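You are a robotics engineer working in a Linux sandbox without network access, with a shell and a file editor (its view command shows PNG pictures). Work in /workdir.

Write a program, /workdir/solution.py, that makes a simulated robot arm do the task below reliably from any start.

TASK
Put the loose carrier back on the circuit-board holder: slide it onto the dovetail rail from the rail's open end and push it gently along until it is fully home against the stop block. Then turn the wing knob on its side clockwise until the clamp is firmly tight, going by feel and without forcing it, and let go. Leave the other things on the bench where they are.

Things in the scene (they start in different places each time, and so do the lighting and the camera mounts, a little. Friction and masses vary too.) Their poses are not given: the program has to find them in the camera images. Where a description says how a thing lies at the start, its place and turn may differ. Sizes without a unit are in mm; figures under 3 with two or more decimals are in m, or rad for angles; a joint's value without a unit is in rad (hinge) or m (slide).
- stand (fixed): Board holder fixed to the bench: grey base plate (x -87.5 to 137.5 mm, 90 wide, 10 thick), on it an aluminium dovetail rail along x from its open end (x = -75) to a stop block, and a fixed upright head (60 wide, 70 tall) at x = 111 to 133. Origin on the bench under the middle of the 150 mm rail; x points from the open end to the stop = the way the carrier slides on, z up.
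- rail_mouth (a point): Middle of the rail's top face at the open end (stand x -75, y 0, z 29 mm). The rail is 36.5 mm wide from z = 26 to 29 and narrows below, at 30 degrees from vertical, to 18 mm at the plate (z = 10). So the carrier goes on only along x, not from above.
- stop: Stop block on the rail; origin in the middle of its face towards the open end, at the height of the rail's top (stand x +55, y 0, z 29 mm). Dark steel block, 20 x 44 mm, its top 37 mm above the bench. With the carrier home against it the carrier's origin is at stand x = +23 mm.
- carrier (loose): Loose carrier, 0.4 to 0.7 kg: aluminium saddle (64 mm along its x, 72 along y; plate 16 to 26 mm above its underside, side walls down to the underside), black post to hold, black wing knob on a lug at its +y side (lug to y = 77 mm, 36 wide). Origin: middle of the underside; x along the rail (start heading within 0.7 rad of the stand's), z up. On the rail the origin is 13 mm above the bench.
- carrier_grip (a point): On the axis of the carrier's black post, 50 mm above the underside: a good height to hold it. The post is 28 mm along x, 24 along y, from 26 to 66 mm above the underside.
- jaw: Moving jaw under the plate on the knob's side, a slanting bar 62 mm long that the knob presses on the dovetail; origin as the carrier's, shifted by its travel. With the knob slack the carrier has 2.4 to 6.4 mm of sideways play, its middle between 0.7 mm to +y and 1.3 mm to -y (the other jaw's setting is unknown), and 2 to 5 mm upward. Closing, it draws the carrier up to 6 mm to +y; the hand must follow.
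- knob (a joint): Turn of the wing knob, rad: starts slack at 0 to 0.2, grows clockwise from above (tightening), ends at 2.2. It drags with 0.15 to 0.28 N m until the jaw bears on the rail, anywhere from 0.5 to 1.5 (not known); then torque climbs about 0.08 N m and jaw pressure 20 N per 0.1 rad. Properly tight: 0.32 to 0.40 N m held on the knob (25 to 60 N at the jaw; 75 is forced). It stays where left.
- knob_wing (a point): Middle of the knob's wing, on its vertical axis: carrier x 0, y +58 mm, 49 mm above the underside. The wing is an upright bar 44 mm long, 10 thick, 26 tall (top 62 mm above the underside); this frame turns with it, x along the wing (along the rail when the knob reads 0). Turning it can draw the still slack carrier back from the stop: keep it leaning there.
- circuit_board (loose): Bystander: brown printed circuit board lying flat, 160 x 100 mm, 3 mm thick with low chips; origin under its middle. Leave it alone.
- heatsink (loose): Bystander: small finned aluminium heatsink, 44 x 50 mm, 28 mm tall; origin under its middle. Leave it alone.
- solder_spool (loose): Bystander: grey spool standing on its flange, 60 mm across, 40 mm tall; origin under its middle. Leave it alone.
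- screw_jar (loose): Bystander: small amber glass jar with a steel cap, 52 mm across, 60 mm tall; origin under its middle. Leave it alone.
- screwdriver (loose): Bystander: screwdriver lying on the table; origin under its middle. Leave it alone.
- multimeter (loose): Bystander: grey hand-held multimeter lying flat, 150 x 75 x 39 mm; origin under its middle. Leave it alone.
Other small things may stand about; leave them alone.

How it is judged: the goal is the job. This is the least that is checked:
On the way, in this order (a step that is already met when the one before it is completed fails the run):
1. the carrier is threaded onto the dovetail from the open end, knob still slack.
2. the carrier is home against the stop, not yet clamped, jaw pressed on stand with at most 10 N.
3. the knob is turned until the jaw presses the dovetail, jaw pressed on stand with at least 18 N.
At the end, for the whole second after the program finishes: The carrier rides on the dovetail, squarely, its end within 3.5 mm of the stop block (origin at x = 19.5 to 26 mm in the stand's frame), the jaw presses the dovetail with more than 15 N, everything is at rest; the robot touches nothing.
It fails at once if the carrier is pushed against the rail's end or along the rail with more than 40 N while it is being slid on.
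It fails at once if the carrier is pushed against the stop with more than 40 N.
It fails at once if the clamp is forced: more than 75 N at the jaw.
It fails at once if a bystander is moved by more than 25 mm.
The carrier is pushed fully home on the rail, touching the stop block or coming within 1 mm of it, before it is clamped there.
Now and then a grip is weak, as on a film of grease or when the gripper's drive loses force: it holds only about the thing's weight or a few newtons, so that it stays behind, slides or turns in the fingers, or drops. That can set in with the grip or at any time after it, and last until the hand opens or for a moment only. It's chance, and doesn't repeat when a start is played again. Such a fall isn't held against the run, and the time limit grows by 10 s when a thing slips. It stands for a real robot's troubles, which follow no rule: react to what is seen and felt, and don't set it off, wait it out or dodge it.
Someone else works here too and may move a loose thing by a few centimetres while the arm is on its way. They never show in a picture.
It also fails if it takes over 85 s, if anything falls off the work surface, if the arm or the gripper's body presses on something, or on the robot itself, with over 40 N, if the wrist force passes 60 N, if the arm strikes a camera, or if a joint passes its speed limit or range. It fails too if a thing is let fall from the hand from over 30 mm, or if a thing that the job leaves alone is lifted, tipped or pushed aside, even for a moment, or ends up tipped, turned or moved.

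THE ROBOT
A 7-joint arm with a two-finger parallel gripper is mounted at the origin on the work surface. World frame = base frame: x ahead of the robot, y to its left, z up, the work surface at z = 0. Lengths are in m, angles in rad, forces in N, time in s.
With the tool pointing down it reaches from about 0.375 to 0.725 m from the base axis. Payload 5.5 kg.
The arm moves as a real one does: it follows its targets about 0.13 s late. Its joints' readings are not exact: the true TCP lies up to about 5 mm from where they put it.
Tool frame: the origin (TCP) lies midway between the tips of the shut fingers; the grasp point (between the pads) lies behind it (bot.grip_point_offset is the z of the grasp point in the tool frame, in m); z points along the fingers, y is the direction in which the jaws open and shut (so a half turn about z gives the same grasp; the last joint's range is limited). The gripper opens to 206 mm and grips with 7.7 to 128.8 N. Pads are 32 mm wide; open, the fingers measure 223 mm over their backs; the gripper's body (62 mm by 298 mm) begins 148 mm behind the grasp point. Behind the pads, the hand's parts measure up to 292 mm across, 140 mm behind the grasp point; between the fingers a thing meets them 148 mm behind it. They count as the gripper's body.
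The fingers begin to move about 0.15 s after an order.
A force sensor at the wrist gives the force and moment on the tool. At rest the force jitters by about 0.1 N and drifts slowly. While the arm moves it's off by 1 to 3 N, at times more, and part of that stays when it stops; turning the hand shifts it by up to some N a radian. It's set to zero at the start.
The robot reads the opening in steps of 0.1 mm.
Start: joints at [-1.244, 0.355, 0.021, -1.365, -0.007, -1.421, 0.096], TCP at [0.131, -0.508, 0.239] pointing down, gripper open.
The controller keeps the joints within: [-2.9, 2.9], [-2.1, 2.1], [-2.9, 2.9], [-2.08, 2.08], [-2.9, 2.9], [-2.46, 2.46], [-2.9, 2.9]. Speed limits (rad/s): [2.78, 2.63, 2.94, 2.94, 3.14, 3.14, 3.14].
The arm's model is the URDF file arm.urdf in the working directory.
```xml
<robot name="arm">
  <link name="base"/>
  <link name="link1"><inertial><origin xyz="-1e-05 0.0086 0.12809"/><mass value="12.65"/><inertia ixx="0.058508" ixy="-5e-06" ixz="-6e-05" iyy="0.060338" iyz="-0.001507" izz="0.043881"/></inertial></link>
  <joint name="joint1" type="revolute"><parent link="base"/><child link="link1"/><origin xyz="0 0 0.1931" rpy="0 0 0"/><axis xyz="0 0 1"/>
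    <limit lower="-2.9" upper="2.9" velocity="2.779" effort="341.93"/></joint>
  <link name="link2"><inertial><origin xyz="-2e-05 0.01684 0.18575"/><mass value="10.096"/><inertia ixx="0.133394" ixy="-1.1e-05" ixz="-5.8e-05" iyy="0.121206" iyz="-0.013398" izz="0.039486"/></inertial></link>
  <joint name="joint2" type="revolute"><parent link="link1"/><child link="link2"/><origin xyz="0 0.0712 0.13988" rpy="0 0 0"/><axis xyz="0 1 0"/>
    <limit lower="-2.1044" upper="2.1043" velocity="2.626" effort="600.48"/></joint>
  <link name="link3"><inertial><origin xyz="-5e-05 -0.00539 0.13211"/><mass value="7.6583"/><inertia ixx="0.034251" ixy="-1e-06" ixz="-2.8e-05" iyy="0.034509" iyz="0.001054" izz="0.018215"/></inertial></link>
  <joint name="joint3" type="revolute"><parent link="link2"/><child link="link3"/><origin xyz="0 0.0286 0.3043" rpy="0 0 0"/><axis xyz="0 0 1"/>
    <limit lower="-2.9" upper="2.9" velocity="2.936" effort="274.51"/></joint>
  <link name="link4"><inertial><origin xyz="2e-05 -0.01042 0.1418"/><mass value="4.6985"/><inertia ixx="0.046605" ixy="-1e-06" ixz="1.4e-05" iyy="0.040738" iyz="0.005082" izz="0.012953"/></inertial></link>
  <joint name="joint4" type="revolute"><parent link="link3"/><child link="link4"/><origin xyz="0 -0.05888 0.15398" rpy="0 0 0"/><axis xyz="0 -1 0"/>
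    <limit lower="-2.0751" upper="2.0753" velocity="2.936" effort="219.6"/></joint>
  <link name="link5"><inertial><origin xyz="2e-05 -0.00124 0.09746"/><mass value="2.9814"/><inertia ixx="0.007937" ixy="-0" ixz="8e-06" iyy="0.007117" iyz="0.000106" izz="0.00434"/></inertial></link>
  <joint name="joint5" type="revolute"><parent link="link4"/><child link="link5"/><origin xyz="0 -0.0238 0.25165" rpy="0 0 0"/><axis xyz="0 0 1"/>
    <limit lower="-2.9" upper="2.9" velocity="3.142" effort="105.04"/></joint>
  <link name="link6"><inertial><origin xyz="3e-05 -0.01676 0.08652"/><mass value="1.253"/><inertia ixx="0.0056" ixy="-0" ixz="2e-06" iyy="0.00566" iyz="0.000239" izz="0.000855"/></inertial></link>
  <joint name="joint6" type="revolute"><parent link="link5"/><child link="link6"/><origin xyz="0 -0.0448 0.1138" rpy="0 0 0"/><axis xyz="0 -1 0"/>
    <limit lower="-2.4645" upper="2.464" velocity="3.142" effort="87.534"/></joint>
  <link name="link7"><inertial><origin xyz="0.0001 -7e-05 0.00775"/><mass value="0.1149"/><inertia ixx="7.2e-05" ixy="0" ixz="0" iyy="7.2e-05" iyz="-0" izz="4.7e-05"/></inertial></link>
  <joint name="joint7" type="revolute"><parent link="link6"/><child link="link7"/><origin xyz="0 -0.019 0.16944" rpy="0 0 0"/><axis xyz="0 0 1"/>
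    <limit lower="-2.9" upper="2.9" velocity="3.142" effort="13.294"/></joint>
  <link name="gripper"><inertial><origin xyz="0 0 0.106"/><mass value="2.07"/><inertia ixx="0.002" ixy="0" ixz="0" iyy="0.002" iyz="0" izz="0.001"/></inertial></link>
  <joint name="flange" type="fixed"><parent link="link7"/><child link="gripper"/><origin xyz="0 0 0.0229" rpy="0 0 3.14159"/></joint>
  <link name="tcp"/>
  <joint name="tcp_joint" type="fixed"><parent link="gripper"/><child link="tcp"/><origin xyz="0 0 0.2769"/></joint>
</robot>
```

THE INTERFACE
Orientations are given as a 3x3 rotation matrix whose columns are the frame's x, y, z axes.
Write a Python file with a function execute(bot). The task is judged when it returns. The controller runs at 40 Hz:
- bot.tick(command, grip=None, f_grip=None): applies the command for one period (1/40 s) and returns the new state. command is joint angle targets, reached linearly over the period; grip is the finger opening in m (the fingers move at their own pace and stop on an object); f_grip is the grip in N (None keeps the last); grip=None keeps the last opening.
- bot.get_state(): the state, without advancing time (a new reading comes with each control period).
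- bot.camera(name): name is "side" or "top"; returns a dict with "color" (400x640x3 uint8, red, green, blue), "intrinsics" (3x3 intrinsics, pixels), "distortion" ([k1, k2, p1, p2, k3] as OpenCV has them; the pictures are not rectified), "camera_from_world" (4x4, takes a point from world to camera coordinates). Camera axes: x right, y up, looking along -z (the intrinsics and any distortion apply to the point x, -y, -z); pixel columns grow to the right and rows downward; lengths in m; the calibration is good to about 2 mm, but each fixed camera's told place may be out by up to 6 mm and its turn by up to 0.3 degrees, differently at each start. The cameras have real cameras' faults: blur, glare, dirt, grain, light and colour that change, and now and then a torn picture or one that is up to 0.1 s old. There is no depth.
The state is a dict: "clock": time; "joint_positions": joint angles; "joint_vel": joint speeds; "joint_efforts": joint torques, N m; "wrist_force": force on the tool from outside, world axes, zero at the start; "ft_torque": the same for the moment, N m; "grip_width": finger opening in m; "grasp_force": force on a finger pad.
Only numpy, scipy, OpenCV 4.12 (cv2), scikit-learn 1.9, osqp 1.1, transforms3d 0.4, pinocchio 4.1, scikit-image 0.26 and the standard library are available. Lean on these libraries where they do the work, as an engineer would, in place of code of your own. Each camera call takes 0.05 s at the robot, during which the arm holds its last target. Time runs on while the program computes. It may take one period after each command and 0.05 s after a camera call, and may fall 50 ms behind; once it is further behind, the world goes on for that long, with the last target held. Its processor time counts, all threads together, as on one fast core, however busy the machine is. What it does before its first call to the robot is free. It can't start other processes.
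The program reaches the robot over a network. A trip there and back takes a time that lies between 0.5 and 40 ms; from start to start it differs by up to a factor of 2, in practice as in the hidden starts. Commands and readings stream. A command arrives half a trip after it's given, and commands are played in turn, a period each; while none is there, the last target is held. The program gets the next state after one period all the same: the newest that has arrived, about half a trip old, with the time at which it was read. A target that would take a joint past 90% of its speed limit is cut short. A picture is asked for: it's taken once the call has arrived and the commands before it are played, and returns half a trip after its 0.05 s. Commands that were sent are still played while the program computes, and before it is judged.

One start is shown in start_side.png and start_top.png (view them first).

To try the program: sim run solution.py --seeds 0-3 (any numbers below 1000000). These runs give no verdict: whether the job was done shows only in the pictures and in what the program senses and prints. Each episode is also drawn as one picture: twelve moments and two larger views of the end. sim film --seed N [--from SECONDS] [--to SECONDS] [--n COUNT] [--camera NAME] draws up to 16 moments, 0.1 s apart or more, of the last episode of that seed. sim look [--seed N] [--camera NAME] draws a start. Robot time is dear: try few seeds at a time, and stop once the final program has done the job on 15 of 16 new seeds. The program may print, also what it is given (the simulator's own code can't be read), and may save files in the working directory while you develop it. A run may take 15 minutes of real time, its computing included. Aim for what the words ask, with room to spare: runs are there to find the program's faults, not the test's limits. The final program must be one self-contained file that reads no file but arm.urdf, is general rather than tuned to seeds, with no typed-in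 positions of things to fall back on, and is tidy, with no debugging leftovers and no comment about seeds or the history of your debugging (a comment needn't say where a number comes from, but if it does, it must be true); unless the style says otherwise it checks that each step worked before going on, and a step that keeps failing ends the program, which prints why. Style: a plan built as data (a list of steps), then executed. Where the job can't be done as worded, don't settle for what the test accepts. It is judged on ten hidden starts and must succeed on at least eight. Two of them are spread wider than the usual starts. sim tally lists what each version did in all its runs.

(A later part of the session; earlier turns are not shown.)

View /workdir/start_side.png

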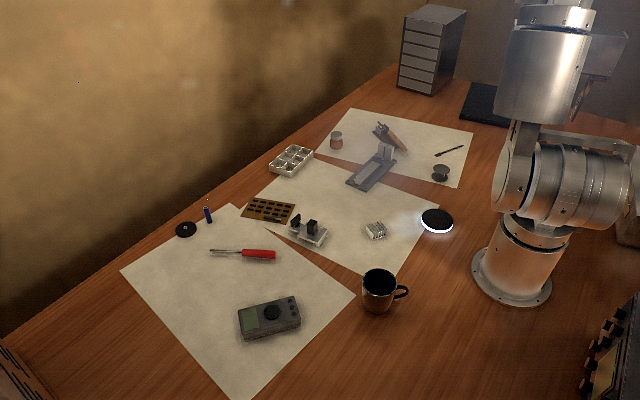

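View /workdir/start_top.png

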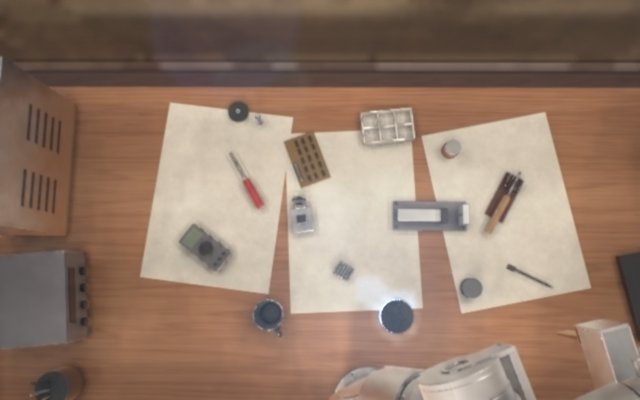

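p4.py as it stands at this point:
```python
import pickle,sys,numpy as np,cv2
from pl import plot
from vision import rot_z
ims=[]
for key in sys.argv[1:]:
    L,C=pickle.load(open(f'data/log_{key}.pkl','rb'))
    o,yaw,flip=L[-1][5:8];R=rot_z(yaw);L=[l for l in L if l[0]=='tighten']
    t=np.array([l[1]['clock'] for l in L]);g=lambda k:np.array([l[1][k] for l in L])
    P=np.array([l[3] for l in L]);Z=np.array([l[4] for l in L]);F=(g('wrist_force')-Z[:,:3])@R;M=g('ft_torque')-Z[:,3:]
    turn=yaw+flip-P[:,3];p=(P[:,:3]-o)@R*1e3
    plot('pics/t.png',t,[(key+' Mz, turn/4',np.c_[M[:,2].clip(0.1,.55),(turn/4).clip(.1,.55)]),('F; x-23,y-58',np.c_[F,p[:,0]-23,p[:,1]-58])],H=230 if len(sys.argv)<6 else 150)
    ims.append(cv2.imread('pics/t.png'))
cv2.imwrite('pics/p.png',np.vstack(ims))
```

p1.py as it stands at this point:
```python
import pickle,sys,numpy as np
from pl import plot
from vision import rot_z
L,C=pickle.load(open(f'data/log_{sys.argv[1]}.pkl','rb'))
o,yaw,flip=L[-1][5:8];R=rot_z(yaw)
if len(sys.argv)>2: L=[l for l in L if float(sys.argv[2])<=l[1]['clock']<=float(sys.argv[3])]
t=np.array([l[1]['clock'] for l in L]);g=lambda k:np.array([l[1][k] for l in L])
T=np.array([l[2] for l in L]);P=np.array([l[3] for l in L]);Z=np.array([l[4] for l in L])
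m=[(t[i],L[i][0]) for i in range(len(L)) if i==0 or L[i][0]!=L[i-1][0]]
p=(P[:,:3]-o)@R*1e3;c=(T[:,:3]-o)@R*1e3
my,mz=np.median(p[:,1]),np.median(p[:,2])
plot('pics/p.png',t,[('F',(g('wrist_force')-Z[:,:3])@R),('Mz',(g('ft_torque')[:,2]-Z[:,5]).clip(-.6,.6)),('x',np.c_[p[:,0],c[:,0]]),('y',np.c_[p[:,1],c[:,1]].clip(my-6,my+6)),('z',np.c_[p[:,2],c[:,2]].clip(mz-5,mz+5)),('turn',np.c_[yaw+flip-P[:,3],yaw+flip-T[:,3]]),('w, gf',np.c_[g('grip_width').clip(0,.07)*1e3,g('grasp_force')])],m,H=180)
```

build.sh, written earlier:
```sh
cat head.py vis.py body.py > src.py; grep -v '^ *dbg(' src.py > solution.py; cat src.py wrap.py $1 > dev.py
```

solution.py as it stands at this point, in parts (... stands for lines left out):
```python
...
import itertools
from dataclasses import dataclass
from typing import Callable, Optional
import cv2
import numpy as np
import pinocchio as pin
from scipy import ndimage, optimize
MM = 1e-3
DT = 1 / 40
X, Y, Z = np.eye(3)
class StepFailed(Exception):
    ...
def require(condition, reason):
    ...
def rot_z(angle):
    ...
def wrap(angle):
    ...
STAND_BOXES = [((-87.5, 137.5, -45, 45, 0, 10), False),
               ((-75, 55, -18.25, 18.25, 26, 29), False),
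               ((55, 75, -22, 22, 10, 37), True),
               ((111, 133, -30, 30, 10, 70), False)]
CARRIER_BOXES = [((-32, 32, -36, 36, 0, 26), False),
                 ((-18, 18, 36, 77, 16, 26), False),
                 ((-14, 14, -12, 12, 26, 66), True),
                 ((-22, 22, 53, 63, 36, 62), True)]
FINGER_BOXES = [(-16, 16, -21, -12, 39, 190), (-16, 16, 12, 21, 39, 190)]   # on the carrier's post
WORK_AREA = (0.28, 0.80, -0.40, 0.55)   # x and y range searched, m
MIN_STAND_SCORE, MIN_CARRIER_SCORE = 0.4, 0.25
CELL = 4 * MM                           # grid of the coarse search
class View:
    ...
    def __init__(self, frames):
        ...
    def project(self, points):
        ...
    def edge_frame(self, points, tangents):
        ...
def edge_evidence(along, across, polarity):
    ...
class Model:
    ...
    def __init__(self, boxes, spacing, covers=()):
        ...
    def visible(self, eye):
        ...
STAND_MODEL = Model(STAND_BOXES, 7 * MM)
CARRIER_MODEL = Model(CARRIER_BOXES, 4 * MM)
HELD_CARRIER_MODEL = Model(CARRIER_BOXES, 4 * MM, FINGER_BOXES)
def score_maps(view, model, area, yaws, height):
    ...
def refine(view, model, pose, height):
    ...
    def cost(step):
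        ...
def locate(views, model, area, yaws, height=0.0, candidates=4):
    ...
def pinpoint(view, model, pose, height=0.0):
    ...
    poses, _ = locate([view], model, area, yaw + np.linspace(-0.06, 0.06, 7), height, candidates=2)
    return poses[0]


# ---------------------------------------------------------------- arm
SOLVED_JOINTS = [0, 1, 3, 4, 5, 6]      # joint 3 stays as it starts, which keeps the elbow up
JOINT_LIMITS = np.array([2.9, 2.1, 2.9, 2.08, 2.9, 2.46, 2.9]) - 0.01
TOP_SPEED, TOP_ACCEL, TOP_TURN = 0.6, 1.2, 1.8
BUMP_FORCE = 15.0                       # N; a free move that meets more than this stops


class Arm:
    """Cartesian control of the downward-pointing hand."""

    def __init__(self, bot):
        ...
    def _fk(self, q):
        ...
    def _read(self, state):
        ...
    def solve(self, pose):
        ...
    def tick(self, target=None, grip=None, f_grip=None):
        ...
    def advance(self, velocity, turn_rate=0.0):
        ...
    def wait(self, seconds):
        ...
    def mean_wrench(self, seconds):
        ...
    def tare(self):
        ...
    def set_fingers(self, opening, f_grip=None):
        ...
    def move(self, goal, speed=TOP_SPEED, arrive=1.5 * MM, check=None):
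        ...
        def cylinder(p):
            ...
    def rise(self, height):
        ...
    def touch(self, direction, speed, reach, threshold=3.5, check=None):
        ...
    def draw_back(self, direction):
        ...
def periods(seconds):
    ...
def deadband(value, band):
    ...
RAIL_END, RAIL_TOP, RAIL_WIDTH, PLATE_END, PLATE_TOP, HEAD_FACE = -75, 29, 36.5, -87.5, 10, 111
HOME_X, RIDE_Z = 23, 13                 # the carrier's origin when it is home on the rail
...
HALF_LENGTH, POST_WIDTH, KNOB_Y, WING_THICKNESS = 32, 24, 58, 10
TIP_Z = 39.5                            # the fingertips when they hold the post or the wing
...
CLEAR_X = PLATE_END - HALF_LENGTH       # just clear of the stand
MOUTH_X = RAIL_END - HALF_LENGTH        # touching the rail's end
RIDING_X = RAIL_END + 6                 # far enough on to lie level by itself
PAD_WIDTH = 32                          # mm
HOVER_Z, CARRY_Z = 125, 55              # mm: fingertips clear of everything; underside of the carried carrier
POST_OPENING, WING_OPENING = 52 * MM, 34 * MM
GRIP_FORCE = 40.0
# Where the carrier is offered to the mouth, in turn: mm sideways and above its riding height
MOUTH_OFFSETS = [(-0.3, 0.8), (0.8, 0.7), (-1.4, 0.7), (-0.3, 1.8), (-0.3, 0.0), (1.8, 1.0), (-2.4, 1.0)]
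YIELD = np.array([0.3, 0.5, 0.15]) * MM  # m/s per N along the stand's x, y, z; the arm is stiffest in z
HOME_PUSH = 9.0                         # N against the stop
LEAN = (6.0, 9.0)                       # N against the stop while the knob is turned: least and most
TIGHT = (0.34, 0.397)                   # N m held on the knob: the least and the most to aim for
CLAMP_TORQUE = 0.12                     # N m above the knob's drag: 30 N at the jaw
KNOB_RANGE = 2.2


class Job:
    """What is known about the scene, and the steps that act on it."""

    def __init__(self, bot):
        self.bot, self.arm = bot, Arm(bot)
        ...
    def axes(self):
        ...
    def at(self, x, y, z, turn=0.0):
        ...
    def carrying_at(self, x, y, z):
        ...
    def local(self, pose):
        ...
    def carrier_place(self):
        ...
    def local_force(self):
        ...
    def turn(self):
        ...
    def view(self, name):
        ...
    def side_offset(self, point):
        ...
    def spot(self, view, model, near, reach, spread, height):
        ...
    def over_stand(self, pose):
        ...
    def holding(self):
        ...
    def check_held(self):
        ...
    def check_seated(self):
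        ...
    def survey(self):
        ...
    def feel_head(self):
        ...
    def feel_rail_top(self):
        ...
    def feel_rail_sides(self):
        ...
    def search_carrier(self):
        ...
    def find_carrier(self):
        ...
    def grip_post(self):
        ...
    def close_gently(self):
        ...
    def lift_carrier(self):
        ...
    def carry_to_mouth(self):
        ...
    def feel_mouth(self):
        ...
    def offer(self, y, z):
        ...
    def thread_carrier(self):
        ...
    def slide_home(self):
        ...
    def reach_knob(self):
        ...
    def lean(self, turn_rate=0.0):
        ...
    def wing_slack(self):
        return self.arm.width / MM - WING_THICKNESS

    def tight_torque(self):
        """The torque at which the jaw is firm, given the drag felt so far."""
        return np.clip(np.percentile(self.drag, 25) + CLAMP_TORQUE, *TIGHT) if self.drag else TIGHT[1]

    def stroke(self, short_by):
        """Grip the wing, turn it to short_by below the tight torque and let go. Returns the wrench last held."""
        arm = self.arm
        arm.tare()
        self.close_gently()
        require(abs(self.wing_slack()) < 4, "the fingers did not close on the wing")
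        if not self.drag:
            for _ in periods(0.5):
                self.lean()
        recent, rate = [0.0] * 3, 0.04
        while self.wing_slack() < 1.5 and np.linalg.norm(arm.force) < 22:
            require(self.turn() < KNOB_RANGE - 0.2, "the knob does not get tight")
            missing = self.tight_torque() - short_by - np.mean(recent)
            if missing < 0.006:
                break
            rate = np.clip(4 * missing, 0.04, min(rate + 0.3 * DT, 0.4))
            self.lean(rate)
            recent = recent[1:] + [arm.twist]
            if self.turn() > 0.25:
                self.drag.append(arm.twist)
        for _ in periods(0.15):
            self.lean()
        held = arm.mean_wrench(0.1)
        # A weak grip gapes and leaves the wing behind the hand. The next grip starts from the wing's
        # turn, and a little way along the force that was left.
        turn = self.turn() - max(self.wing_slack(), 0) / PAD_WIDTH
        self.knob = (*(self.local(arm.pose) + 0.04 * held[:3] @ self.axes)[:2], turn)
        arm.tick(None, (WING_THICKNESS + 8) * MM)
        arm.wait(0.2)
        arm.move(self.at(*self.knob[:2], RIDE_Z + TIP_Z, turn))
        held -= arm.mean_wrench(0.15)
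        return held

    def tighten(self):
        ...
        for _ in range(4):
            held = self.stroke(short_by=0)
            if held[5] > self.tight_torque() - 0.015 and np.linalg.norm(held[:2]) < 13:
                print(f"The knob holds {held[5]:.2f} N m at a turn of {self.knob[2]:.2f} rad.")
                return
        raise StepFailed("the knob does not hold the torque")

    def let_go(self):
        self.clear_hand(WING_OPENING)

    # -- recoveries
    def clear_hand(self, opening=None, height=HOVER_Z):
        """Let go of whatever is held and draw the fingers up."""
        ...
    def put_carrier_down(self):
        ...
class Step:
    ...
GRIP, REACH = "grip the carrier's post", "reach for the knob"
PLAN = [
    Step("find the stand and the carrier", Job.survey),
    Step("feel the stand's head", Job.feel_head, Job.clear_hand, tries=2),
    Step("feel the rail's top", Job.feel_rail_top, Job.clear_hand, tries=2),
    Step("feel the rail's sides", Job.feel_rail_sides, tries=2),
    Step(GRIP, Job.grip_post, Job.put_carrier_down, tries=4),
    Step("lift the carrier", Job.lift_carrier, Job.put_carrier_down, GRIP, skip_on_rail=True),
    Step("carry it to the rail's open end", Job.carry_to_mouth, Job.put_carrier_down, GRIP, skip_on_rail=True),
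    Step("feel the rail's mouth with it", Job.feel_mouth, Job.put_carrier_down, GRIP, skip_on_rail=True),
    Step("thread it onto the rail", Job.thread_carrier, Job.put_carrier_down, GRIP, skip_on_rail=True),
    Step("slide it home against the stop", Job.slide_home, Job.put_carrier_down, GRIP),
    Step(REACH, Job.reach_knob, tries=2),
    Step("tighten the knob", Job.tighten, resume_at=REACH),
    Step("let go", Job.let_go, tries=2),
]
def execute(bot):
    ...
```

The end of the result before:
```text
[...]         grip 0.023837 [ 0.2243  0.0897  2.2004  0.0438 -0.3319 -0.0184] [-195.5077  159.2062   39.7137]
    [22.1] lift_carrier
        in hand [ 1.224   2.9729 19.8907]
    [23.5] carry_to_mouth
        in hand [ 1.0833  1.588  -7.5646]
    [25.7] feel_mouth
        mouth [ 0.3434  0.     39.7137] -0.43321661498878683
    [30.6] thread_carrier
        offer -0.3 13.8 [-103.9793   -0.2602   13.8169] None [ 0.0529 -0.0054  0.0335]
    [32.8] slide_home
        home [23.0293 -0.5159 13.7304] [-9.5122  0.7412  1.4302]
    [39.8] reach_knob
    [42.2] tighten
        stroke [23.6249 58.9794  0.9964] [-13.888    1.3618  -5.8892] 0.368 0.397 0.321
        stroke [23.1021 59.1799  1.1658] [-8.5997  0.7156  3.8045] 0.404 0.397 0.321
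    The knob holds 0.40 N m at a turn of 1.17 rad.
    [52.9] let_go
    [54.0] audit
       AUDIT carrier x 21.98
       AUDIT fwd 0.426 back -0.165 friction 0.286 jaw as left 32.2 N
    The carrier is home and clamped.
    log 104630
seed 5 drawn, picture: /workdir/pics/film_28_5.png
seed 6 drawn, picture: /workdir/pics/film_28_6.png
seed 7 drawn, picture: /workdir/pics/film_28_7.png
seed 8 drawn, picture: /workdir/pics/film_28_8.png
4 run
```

```bash
cd /workdir; python3 p4.py 138379 114189 132362 104630; cp pics/p.png pics/pa.png; python3 p1.py 114189 22 36; cp pics/p.png pics/pb.png; sim film --seed 7 --from 26 --to 36 --n 8
```

View /workdir/pics/pa.png

View /workdir/pics/pb.png

```text
picture: /workdir/pics/part_0_7.png
```

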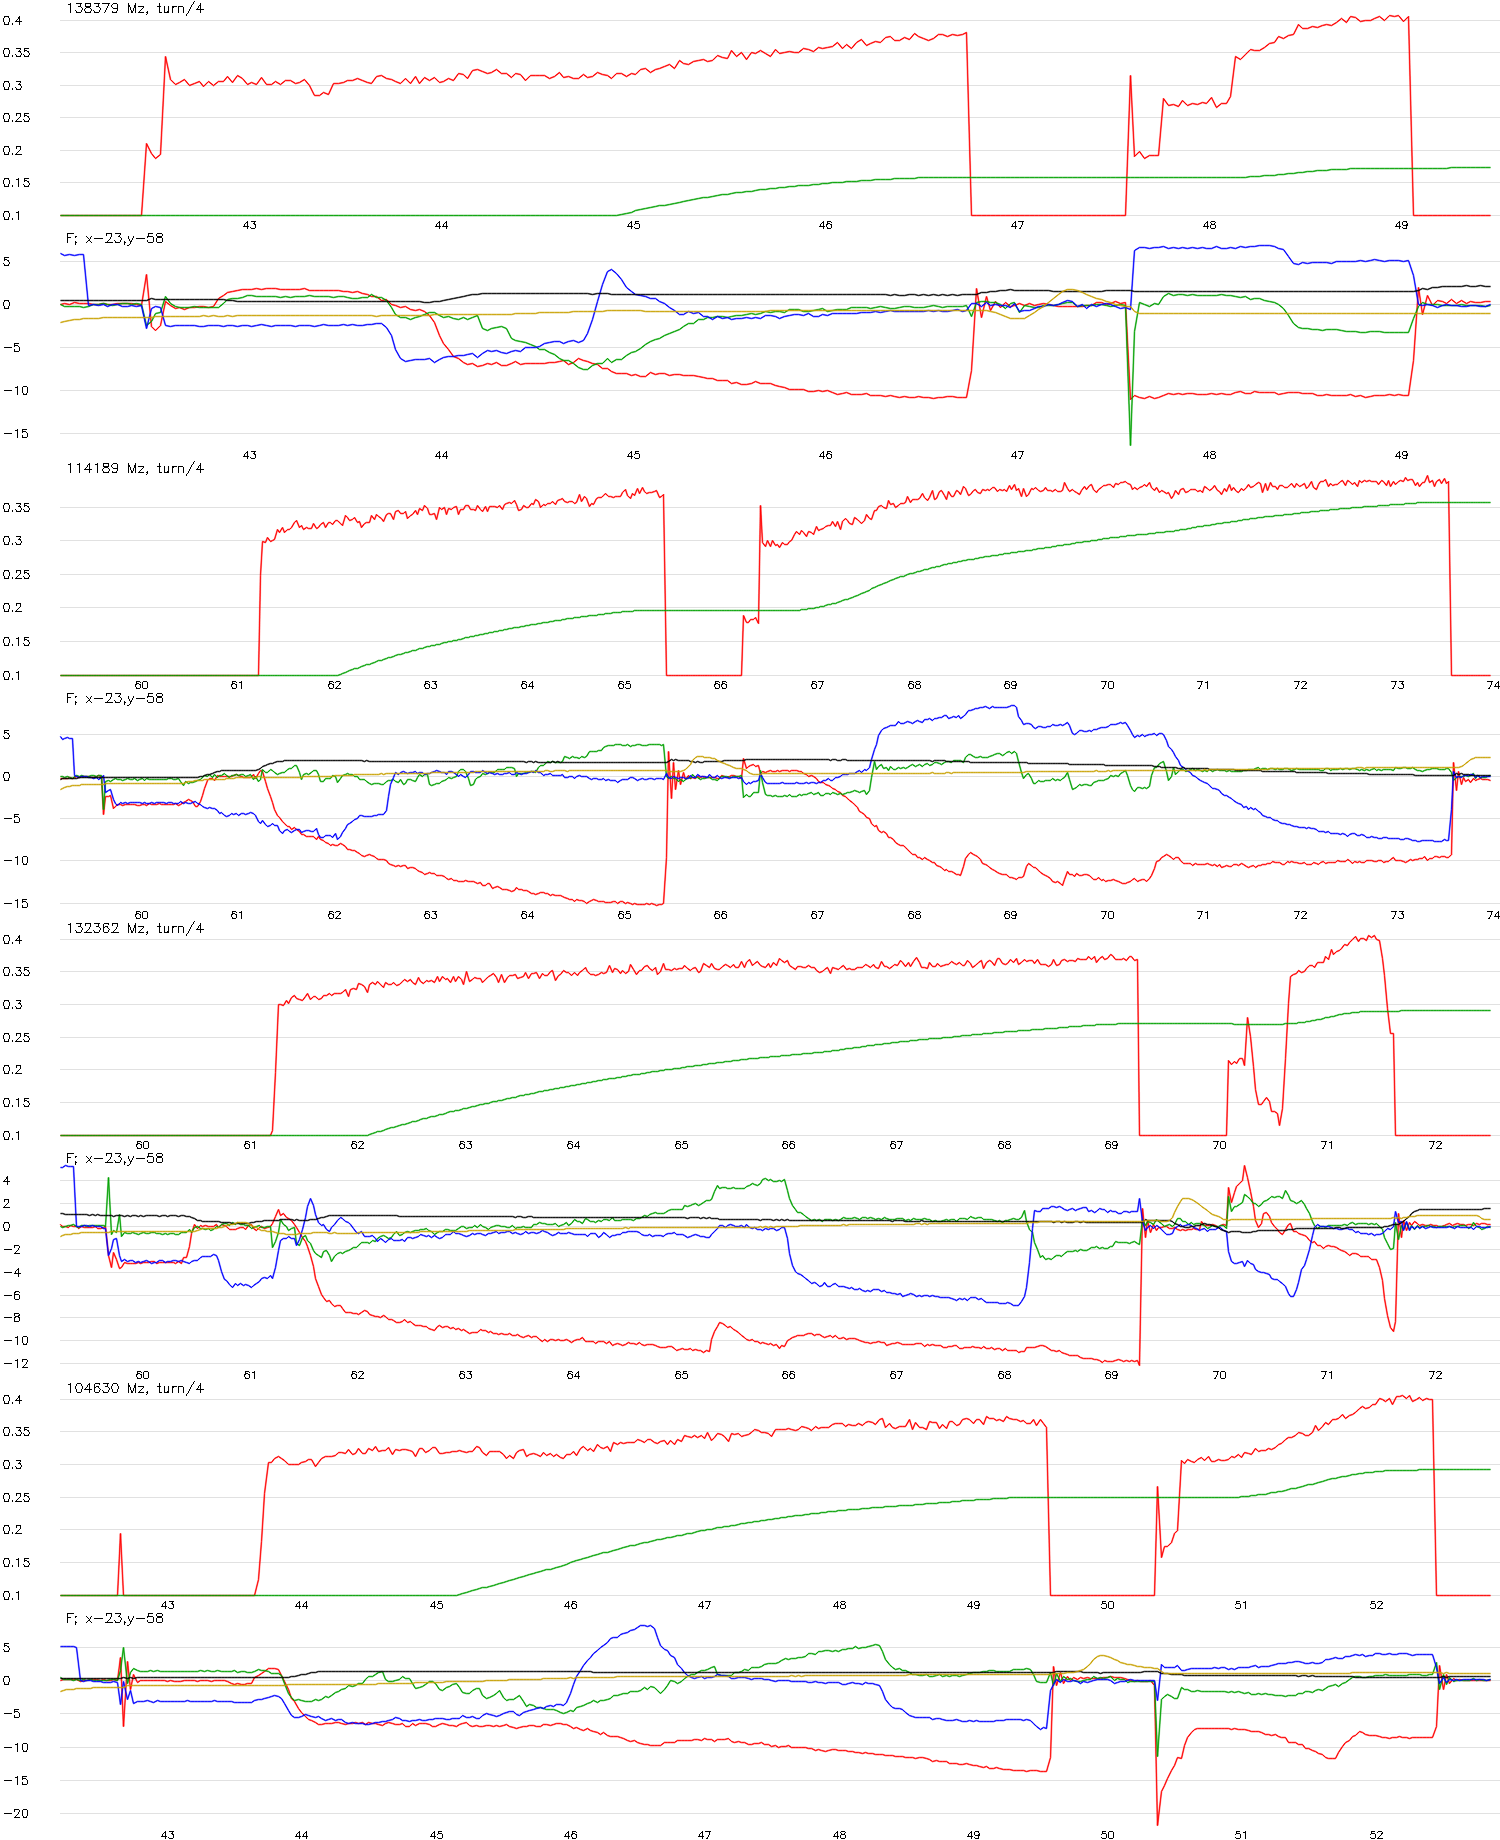

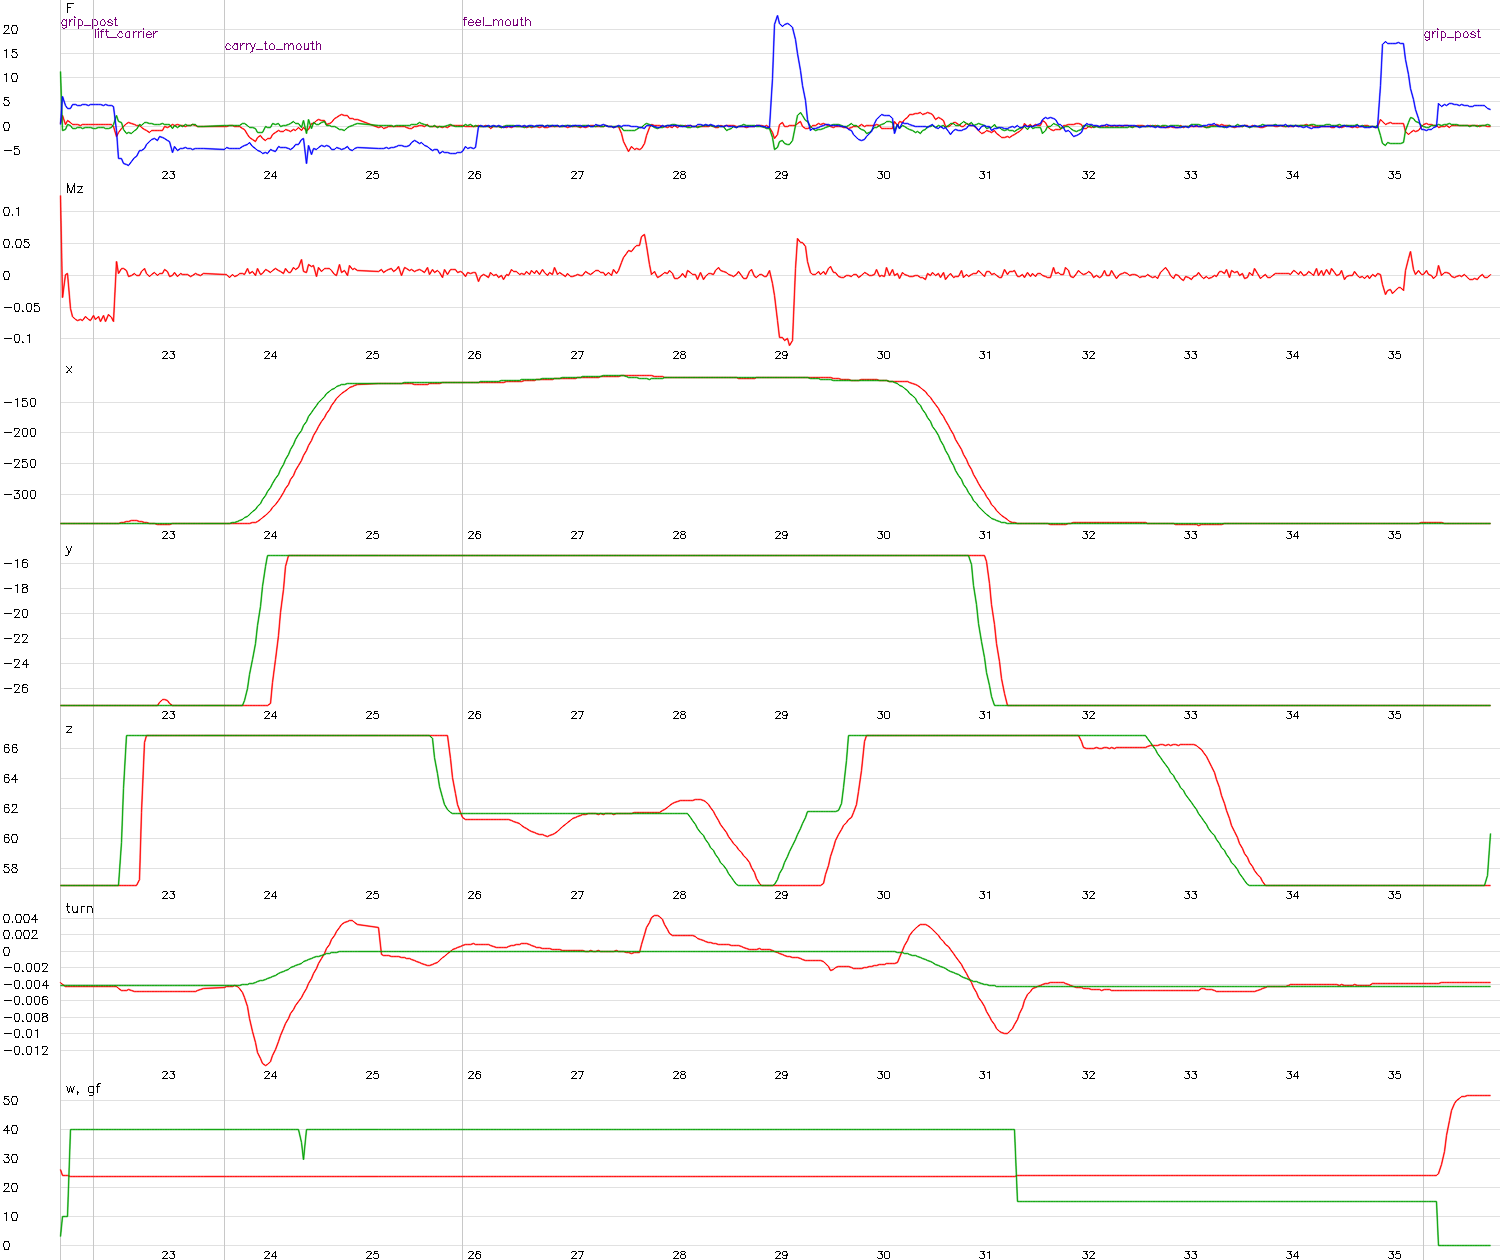

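```bash
cd /workdir; python3 - <<'E'
s=open('body.py').read()
def rep(a,b):
    global s
    assert s.count(a)==1,a
    s=s.replace(a,b)
def between(a,b,new):
    global s
    i=s.index(a);j=s.index(b,i);s=s[:i]+new+s[j:]
between("    def stroke","    def let_go",'''    def turn_wing(self):
        """Turn the gripped wing: a short stroke creeps up to the tight torque, a long one is brisk and stops
        a little before it. A gaping grip or a large side load ends the stroke early."""
        arm, start = self.arm, self.turn()
        recent, rate = [0.0] * 3, 0.04 if self.drag else KNOB_RATE
        while self.wing_slack() < 1.5 and np.linalg.norm(arm.force) < 22:
            require(self.turn() < KNOB_RANGE - 0.2, "the knob does not get tight")
            missing = self.tight_torque() - np.mean(recent)
            if self.turn() - start < SHORT_STROKE:
                wanted, done = np.clip(4 * missing, 0.04, KNOB_RATE), missing < 0.006
            else:
                wanted, done = KNOB_RATE, missing < 0.03
            if done:
                break
            rate = min(wanted, rate + 0.35 * DT)
            self.lean(rate)
            recent = recent[1:] + [arm.twist]
            if self.turn() > 0.25:
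                self.drag.append(arm.twist)

    def stroke(self):
        """Grip the wing, turn it and let go. Returns the angle turned and the torque last held."""
        arm, start = self.arm, self.turn()
        self.close_gently()
        require(abs(self.wing_slack()) < 4, "the fingers did not close on the wing")
        if not self.drag:
            for _ in periods(0.4):
                self.lean()
        self.turn_wing()
        arm.wait(0.15)
        held = arm.mean_wrench(0.1)
        # A gaping grip leaves the wing behind the hand. The next grip starts from the wing's turn,
        # and a little way along the force that was left.
        turn = self.turn() - max(self.wing_slack(), 0) / PAD_WIDTH
        self.knob = (*(self.local(arm.pose) + 0.06 * held[:3] @ self.axes)[:2], turn)
        arm.tick(None, (WING_THICKNESS + 8) * MM)
        arm.wait(0.2)
        arm.move(self.at(*self.knob[:2], RIDE_Z + TIP_Z, turn))
        held += arm.zero
        arm.tare()
        held -= arm.zero
        dbg("stroke", np.array(self.knob), held[:3] @ self.axes, round(held[5], 3), round(self.tight_torque(), 3), round(np.percentile(self.drag or [0], 25), 3))
        return turn - start, held[5]

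    def tighten(self):
        """Side loads build up over a long stroke; they press the jaw too and add to the torque. Letting go
        sheds them, so the knob counts as tight only when a fresh grip finds the torque in a short stroke."""
        self.arm.tare()
        for _ in range(6):
            turned, torque = self.stroke()
            if turned < SHORT_STROKE and torque > self.tight_torque() - 0.012:
                print(f"The knob holds {torque:.2f} N m at a turn of {self.knob[2]:.2f} rad.")
                return
        raise StepFailed("the knob does not hold the torque")

''')
rep("KNOB_RANGE = 2.2\n","KNOB_RANGE, SHORT_STROKE = 2.2, 0.11    # rad\nKNOB_RATE = 0.3                         # rad/s\n")
rep("TOP_SPEED, TOP_ACCEL, TOP_TURN = 0.6, 1.2, 1.8","TOP_SPEED, TOP_ACCEL, TOP_TURN = 0.7, 1.2, 2.0      # m/s, m/s^2, rad/s")
rep("LEAN = (6.0, 9.0) ","LEAN = (5.5, 8.0) ")
open('body.py','w').write(s)
E
cat > x3.py <<'E'

def post_x(self):
    arm=self.arm; self.clear_hand(POST_OPENING if self.holding() else None)
    arm.tick(None,0.,20); arm.move(self.at(-20,0,HOVER_Z)); arm.move(self.at(-14,0,60)); arm.tare()
    c=arm.touch(self.axes@X,5*MM,.02,2); print('   AUDIT carrier x at home before clamping',round(self.local(c)[0]+30,2))
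    arm.move(self.at(-20,0,60)); arm.rise(.13)
PLAN.insert(-4,Step('post x',post_x,tries=1))
E
cat x2.py x3.py > x23.py; sh build.sh x23.py; sim run dev.py --seeds 6,9,10 | grep -v -e spot -e sides -e 'in hand' -e survey
```

```text
seed 6: ran (70.72 s, 2.58 s of it while the program computed)
  peaks (forces smoothed over 0.04 s; joint_speed as a share of its limit): {'wrist_N': 22.98, 'joint_speed': 0.58}
  printed:
    [2.9] feel_head
        head 0.07396153444142328
    [8.9] feel_rail_top
        top 1.4236821814238816
    [16.8] grip_post
        grip 0.023837 [ 2.1445 -1.1949  5.5966 -0.3343 -0.8862 -0.0045] [-346.5225  -29.1105   39.6518]
    [20.8] lift_carrier
    [22.1] carry_to_mouth
    [24.4] feel_mouth
        mouth [-0.0398  0.     39.6518] -0.0938634962294671
    [29.3] thread_carrier
        offer -0.3 13.8 [-103.94     -0.2495   13.8134] None [-0.1096 -0.2239 -0.1415]
    [31.4] slide_home
        home [22.85   -0.2823 13.8006] [-9.8349 -1.6865  1.1452]
    [38.3] post_x
       AUDIT carrier x at home before clamping 22.26
    [43.7] reach_knob
    [46.0] tighten
        stroke [22.6606 59.2884  0.9319] [-14.6055   0.8595  -4.1592] 0.355 0.397 0.345
        stroke [21.9142 59.6077  1.3546] [-10.7701   1.1877  -5.7272] 0.376 0.397 0.319
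        stroke [22.0501 59.61    1.455 ] [-4.332   2.5615 11.5683] 0.402 0.397 0.32
    The knob holds 0.40 N m at a turn of 1.45 rad.
    [56.8] let_go
    [57.9] audit
       AUDIT carrier x 21.21
       AUDIT fwd 0.411 back -0.184 friction 0.288 jaw as left 28.1 N
    The carrier is home and clamped.
    log 114189
seed 9: ran (71.36 s, 1.88 s of it while the program computed)
  peaks (forces smoothed over 0.04 s; joint_speed as a share of its limit): {'wrist_N': 19.1, 'joint_speed': 0.59}; upsets: ['carrier was moved 22 mm at 19.1 s']
  printed:
    [2.2] feel_head
        head 13.087786747667721
    [9.9] feel_rail_top
        top 1.3653782476883123
    [17.6] grip_post
        grip 0.023837 [-0.6668  0.6667  6.8749  0.382  -0.1351  0.0005] [-320.7398   -8.2651   39.6135]
    [22.1] lift_carrier
    [23.4] carry_to_mouth
    [25.8] feel_mouth
        mouth [ 3.4878  0.     39.6135] 0.17278528568643736
    [30.7] thread_carrier
        offer -0.3 13.8 [-103.9639    0.2294   13.8808] None [ 0.0899 -0.2483 -0.1477]
    [32.8] slide_home
        home [22.8608 -0.8083 13.6468] [-9.553   1.1992  0.7361]
    [39.7] post_x
       AUDIT carrier x at home before clamping 22.42
    [45.4] reach_knob
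    [47.8] tighten
        stroke [23.4076 59.1839  0.9784] [-18.6715   3.7687   0.9488] 0.37 0.397 0.321
        stroke [22.8454 59.6542  1.2135] [-8.7937  2.031   4.484 ] 0.399 0.397 0.32
        stroke [22.9968 59.3766  1.2274] [ 1.7646 -0.0704 10.3858] 0.441 0.397 0.32
    The knob holds 0.44 N m at a turn of 1.23 rad.
    [57.5] let_go
    [58.5] audit
       AUDIT carrier x 22.28
       AUDIT fwd 0.449 back -0.144 friction 0.287 jaw as left 37.9 N
    The carrier is home and clamped.
    log 148974
seed 10: ran (69.02 s, 2.55 s of it while the program computed)
  peaks (forces smoothed over 0.04 s; joint_speed as a share of its limit): {'wrist_N': 20.87, 'joint_speed': 0.51}
  printed:
    [2.8] feel_head
        head 8.748670298458748
    [9.5] feel_rail_top
        top 1.766313297200032
    [17.4] grip_post
        grip 0.023837 [-0.3428  0.5492  5.1996  0.1921 -0.1986 -0.0013] [-136.7594 -222.2566   39.6303]
    [21.4] lift_carrier
    [22.4] carry_to_mouth
    [24.9] feel_mouth
        mouth [ 4.1258  0.     39.6303] 0.8264757971364745
    [30.4] thread_carrier
        offer -0.3 13.8 [-103.9986   -0.2736   13.8253] None [-0.1784 -0.2562 -0.0062]
    [32.5] slide_home
        home [24.7037 -0.8336 13.8348] [-9.2225 -1.7187  1.9806]
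    [40.0] post_x
       AUDIT carrier x at home before clamping 22.34
    [45.6] reach_knob
    [47.9] tighten
        stroke [22.6069 57.5631  0.5387] [-10.1696   6.367   -4.8582] 0.36 0.397 0.334
        stroke [22.3592 57.6989  0.7165] [-3.2705  2.3643  1.4197] 0.398 0.397 0.319
        stroke [23.0832 56.8455  0.7415] [-11.4273  -1.9943   7.0526] 0.386 0.397 0.317
    The knob holds 0.39 N m at a turn of 0.74 rad.
    [56.3] let_go
    [57.4] audit
       AUDIT carrier x 21.38
       AUDIT fwd 0.432 back -0.150 friction 0.281 jaw as left 35.0 N
    The carrier is home and clamped.
    log 109942
seed 6 drawn, picture: /workdir/pics/film_31_6.png
seed 9 drawn, picture: /workdir/pics/film_31_9.png
seed 10 drawn, picture: /workdir/pics/film_31_10.png
3 run
```

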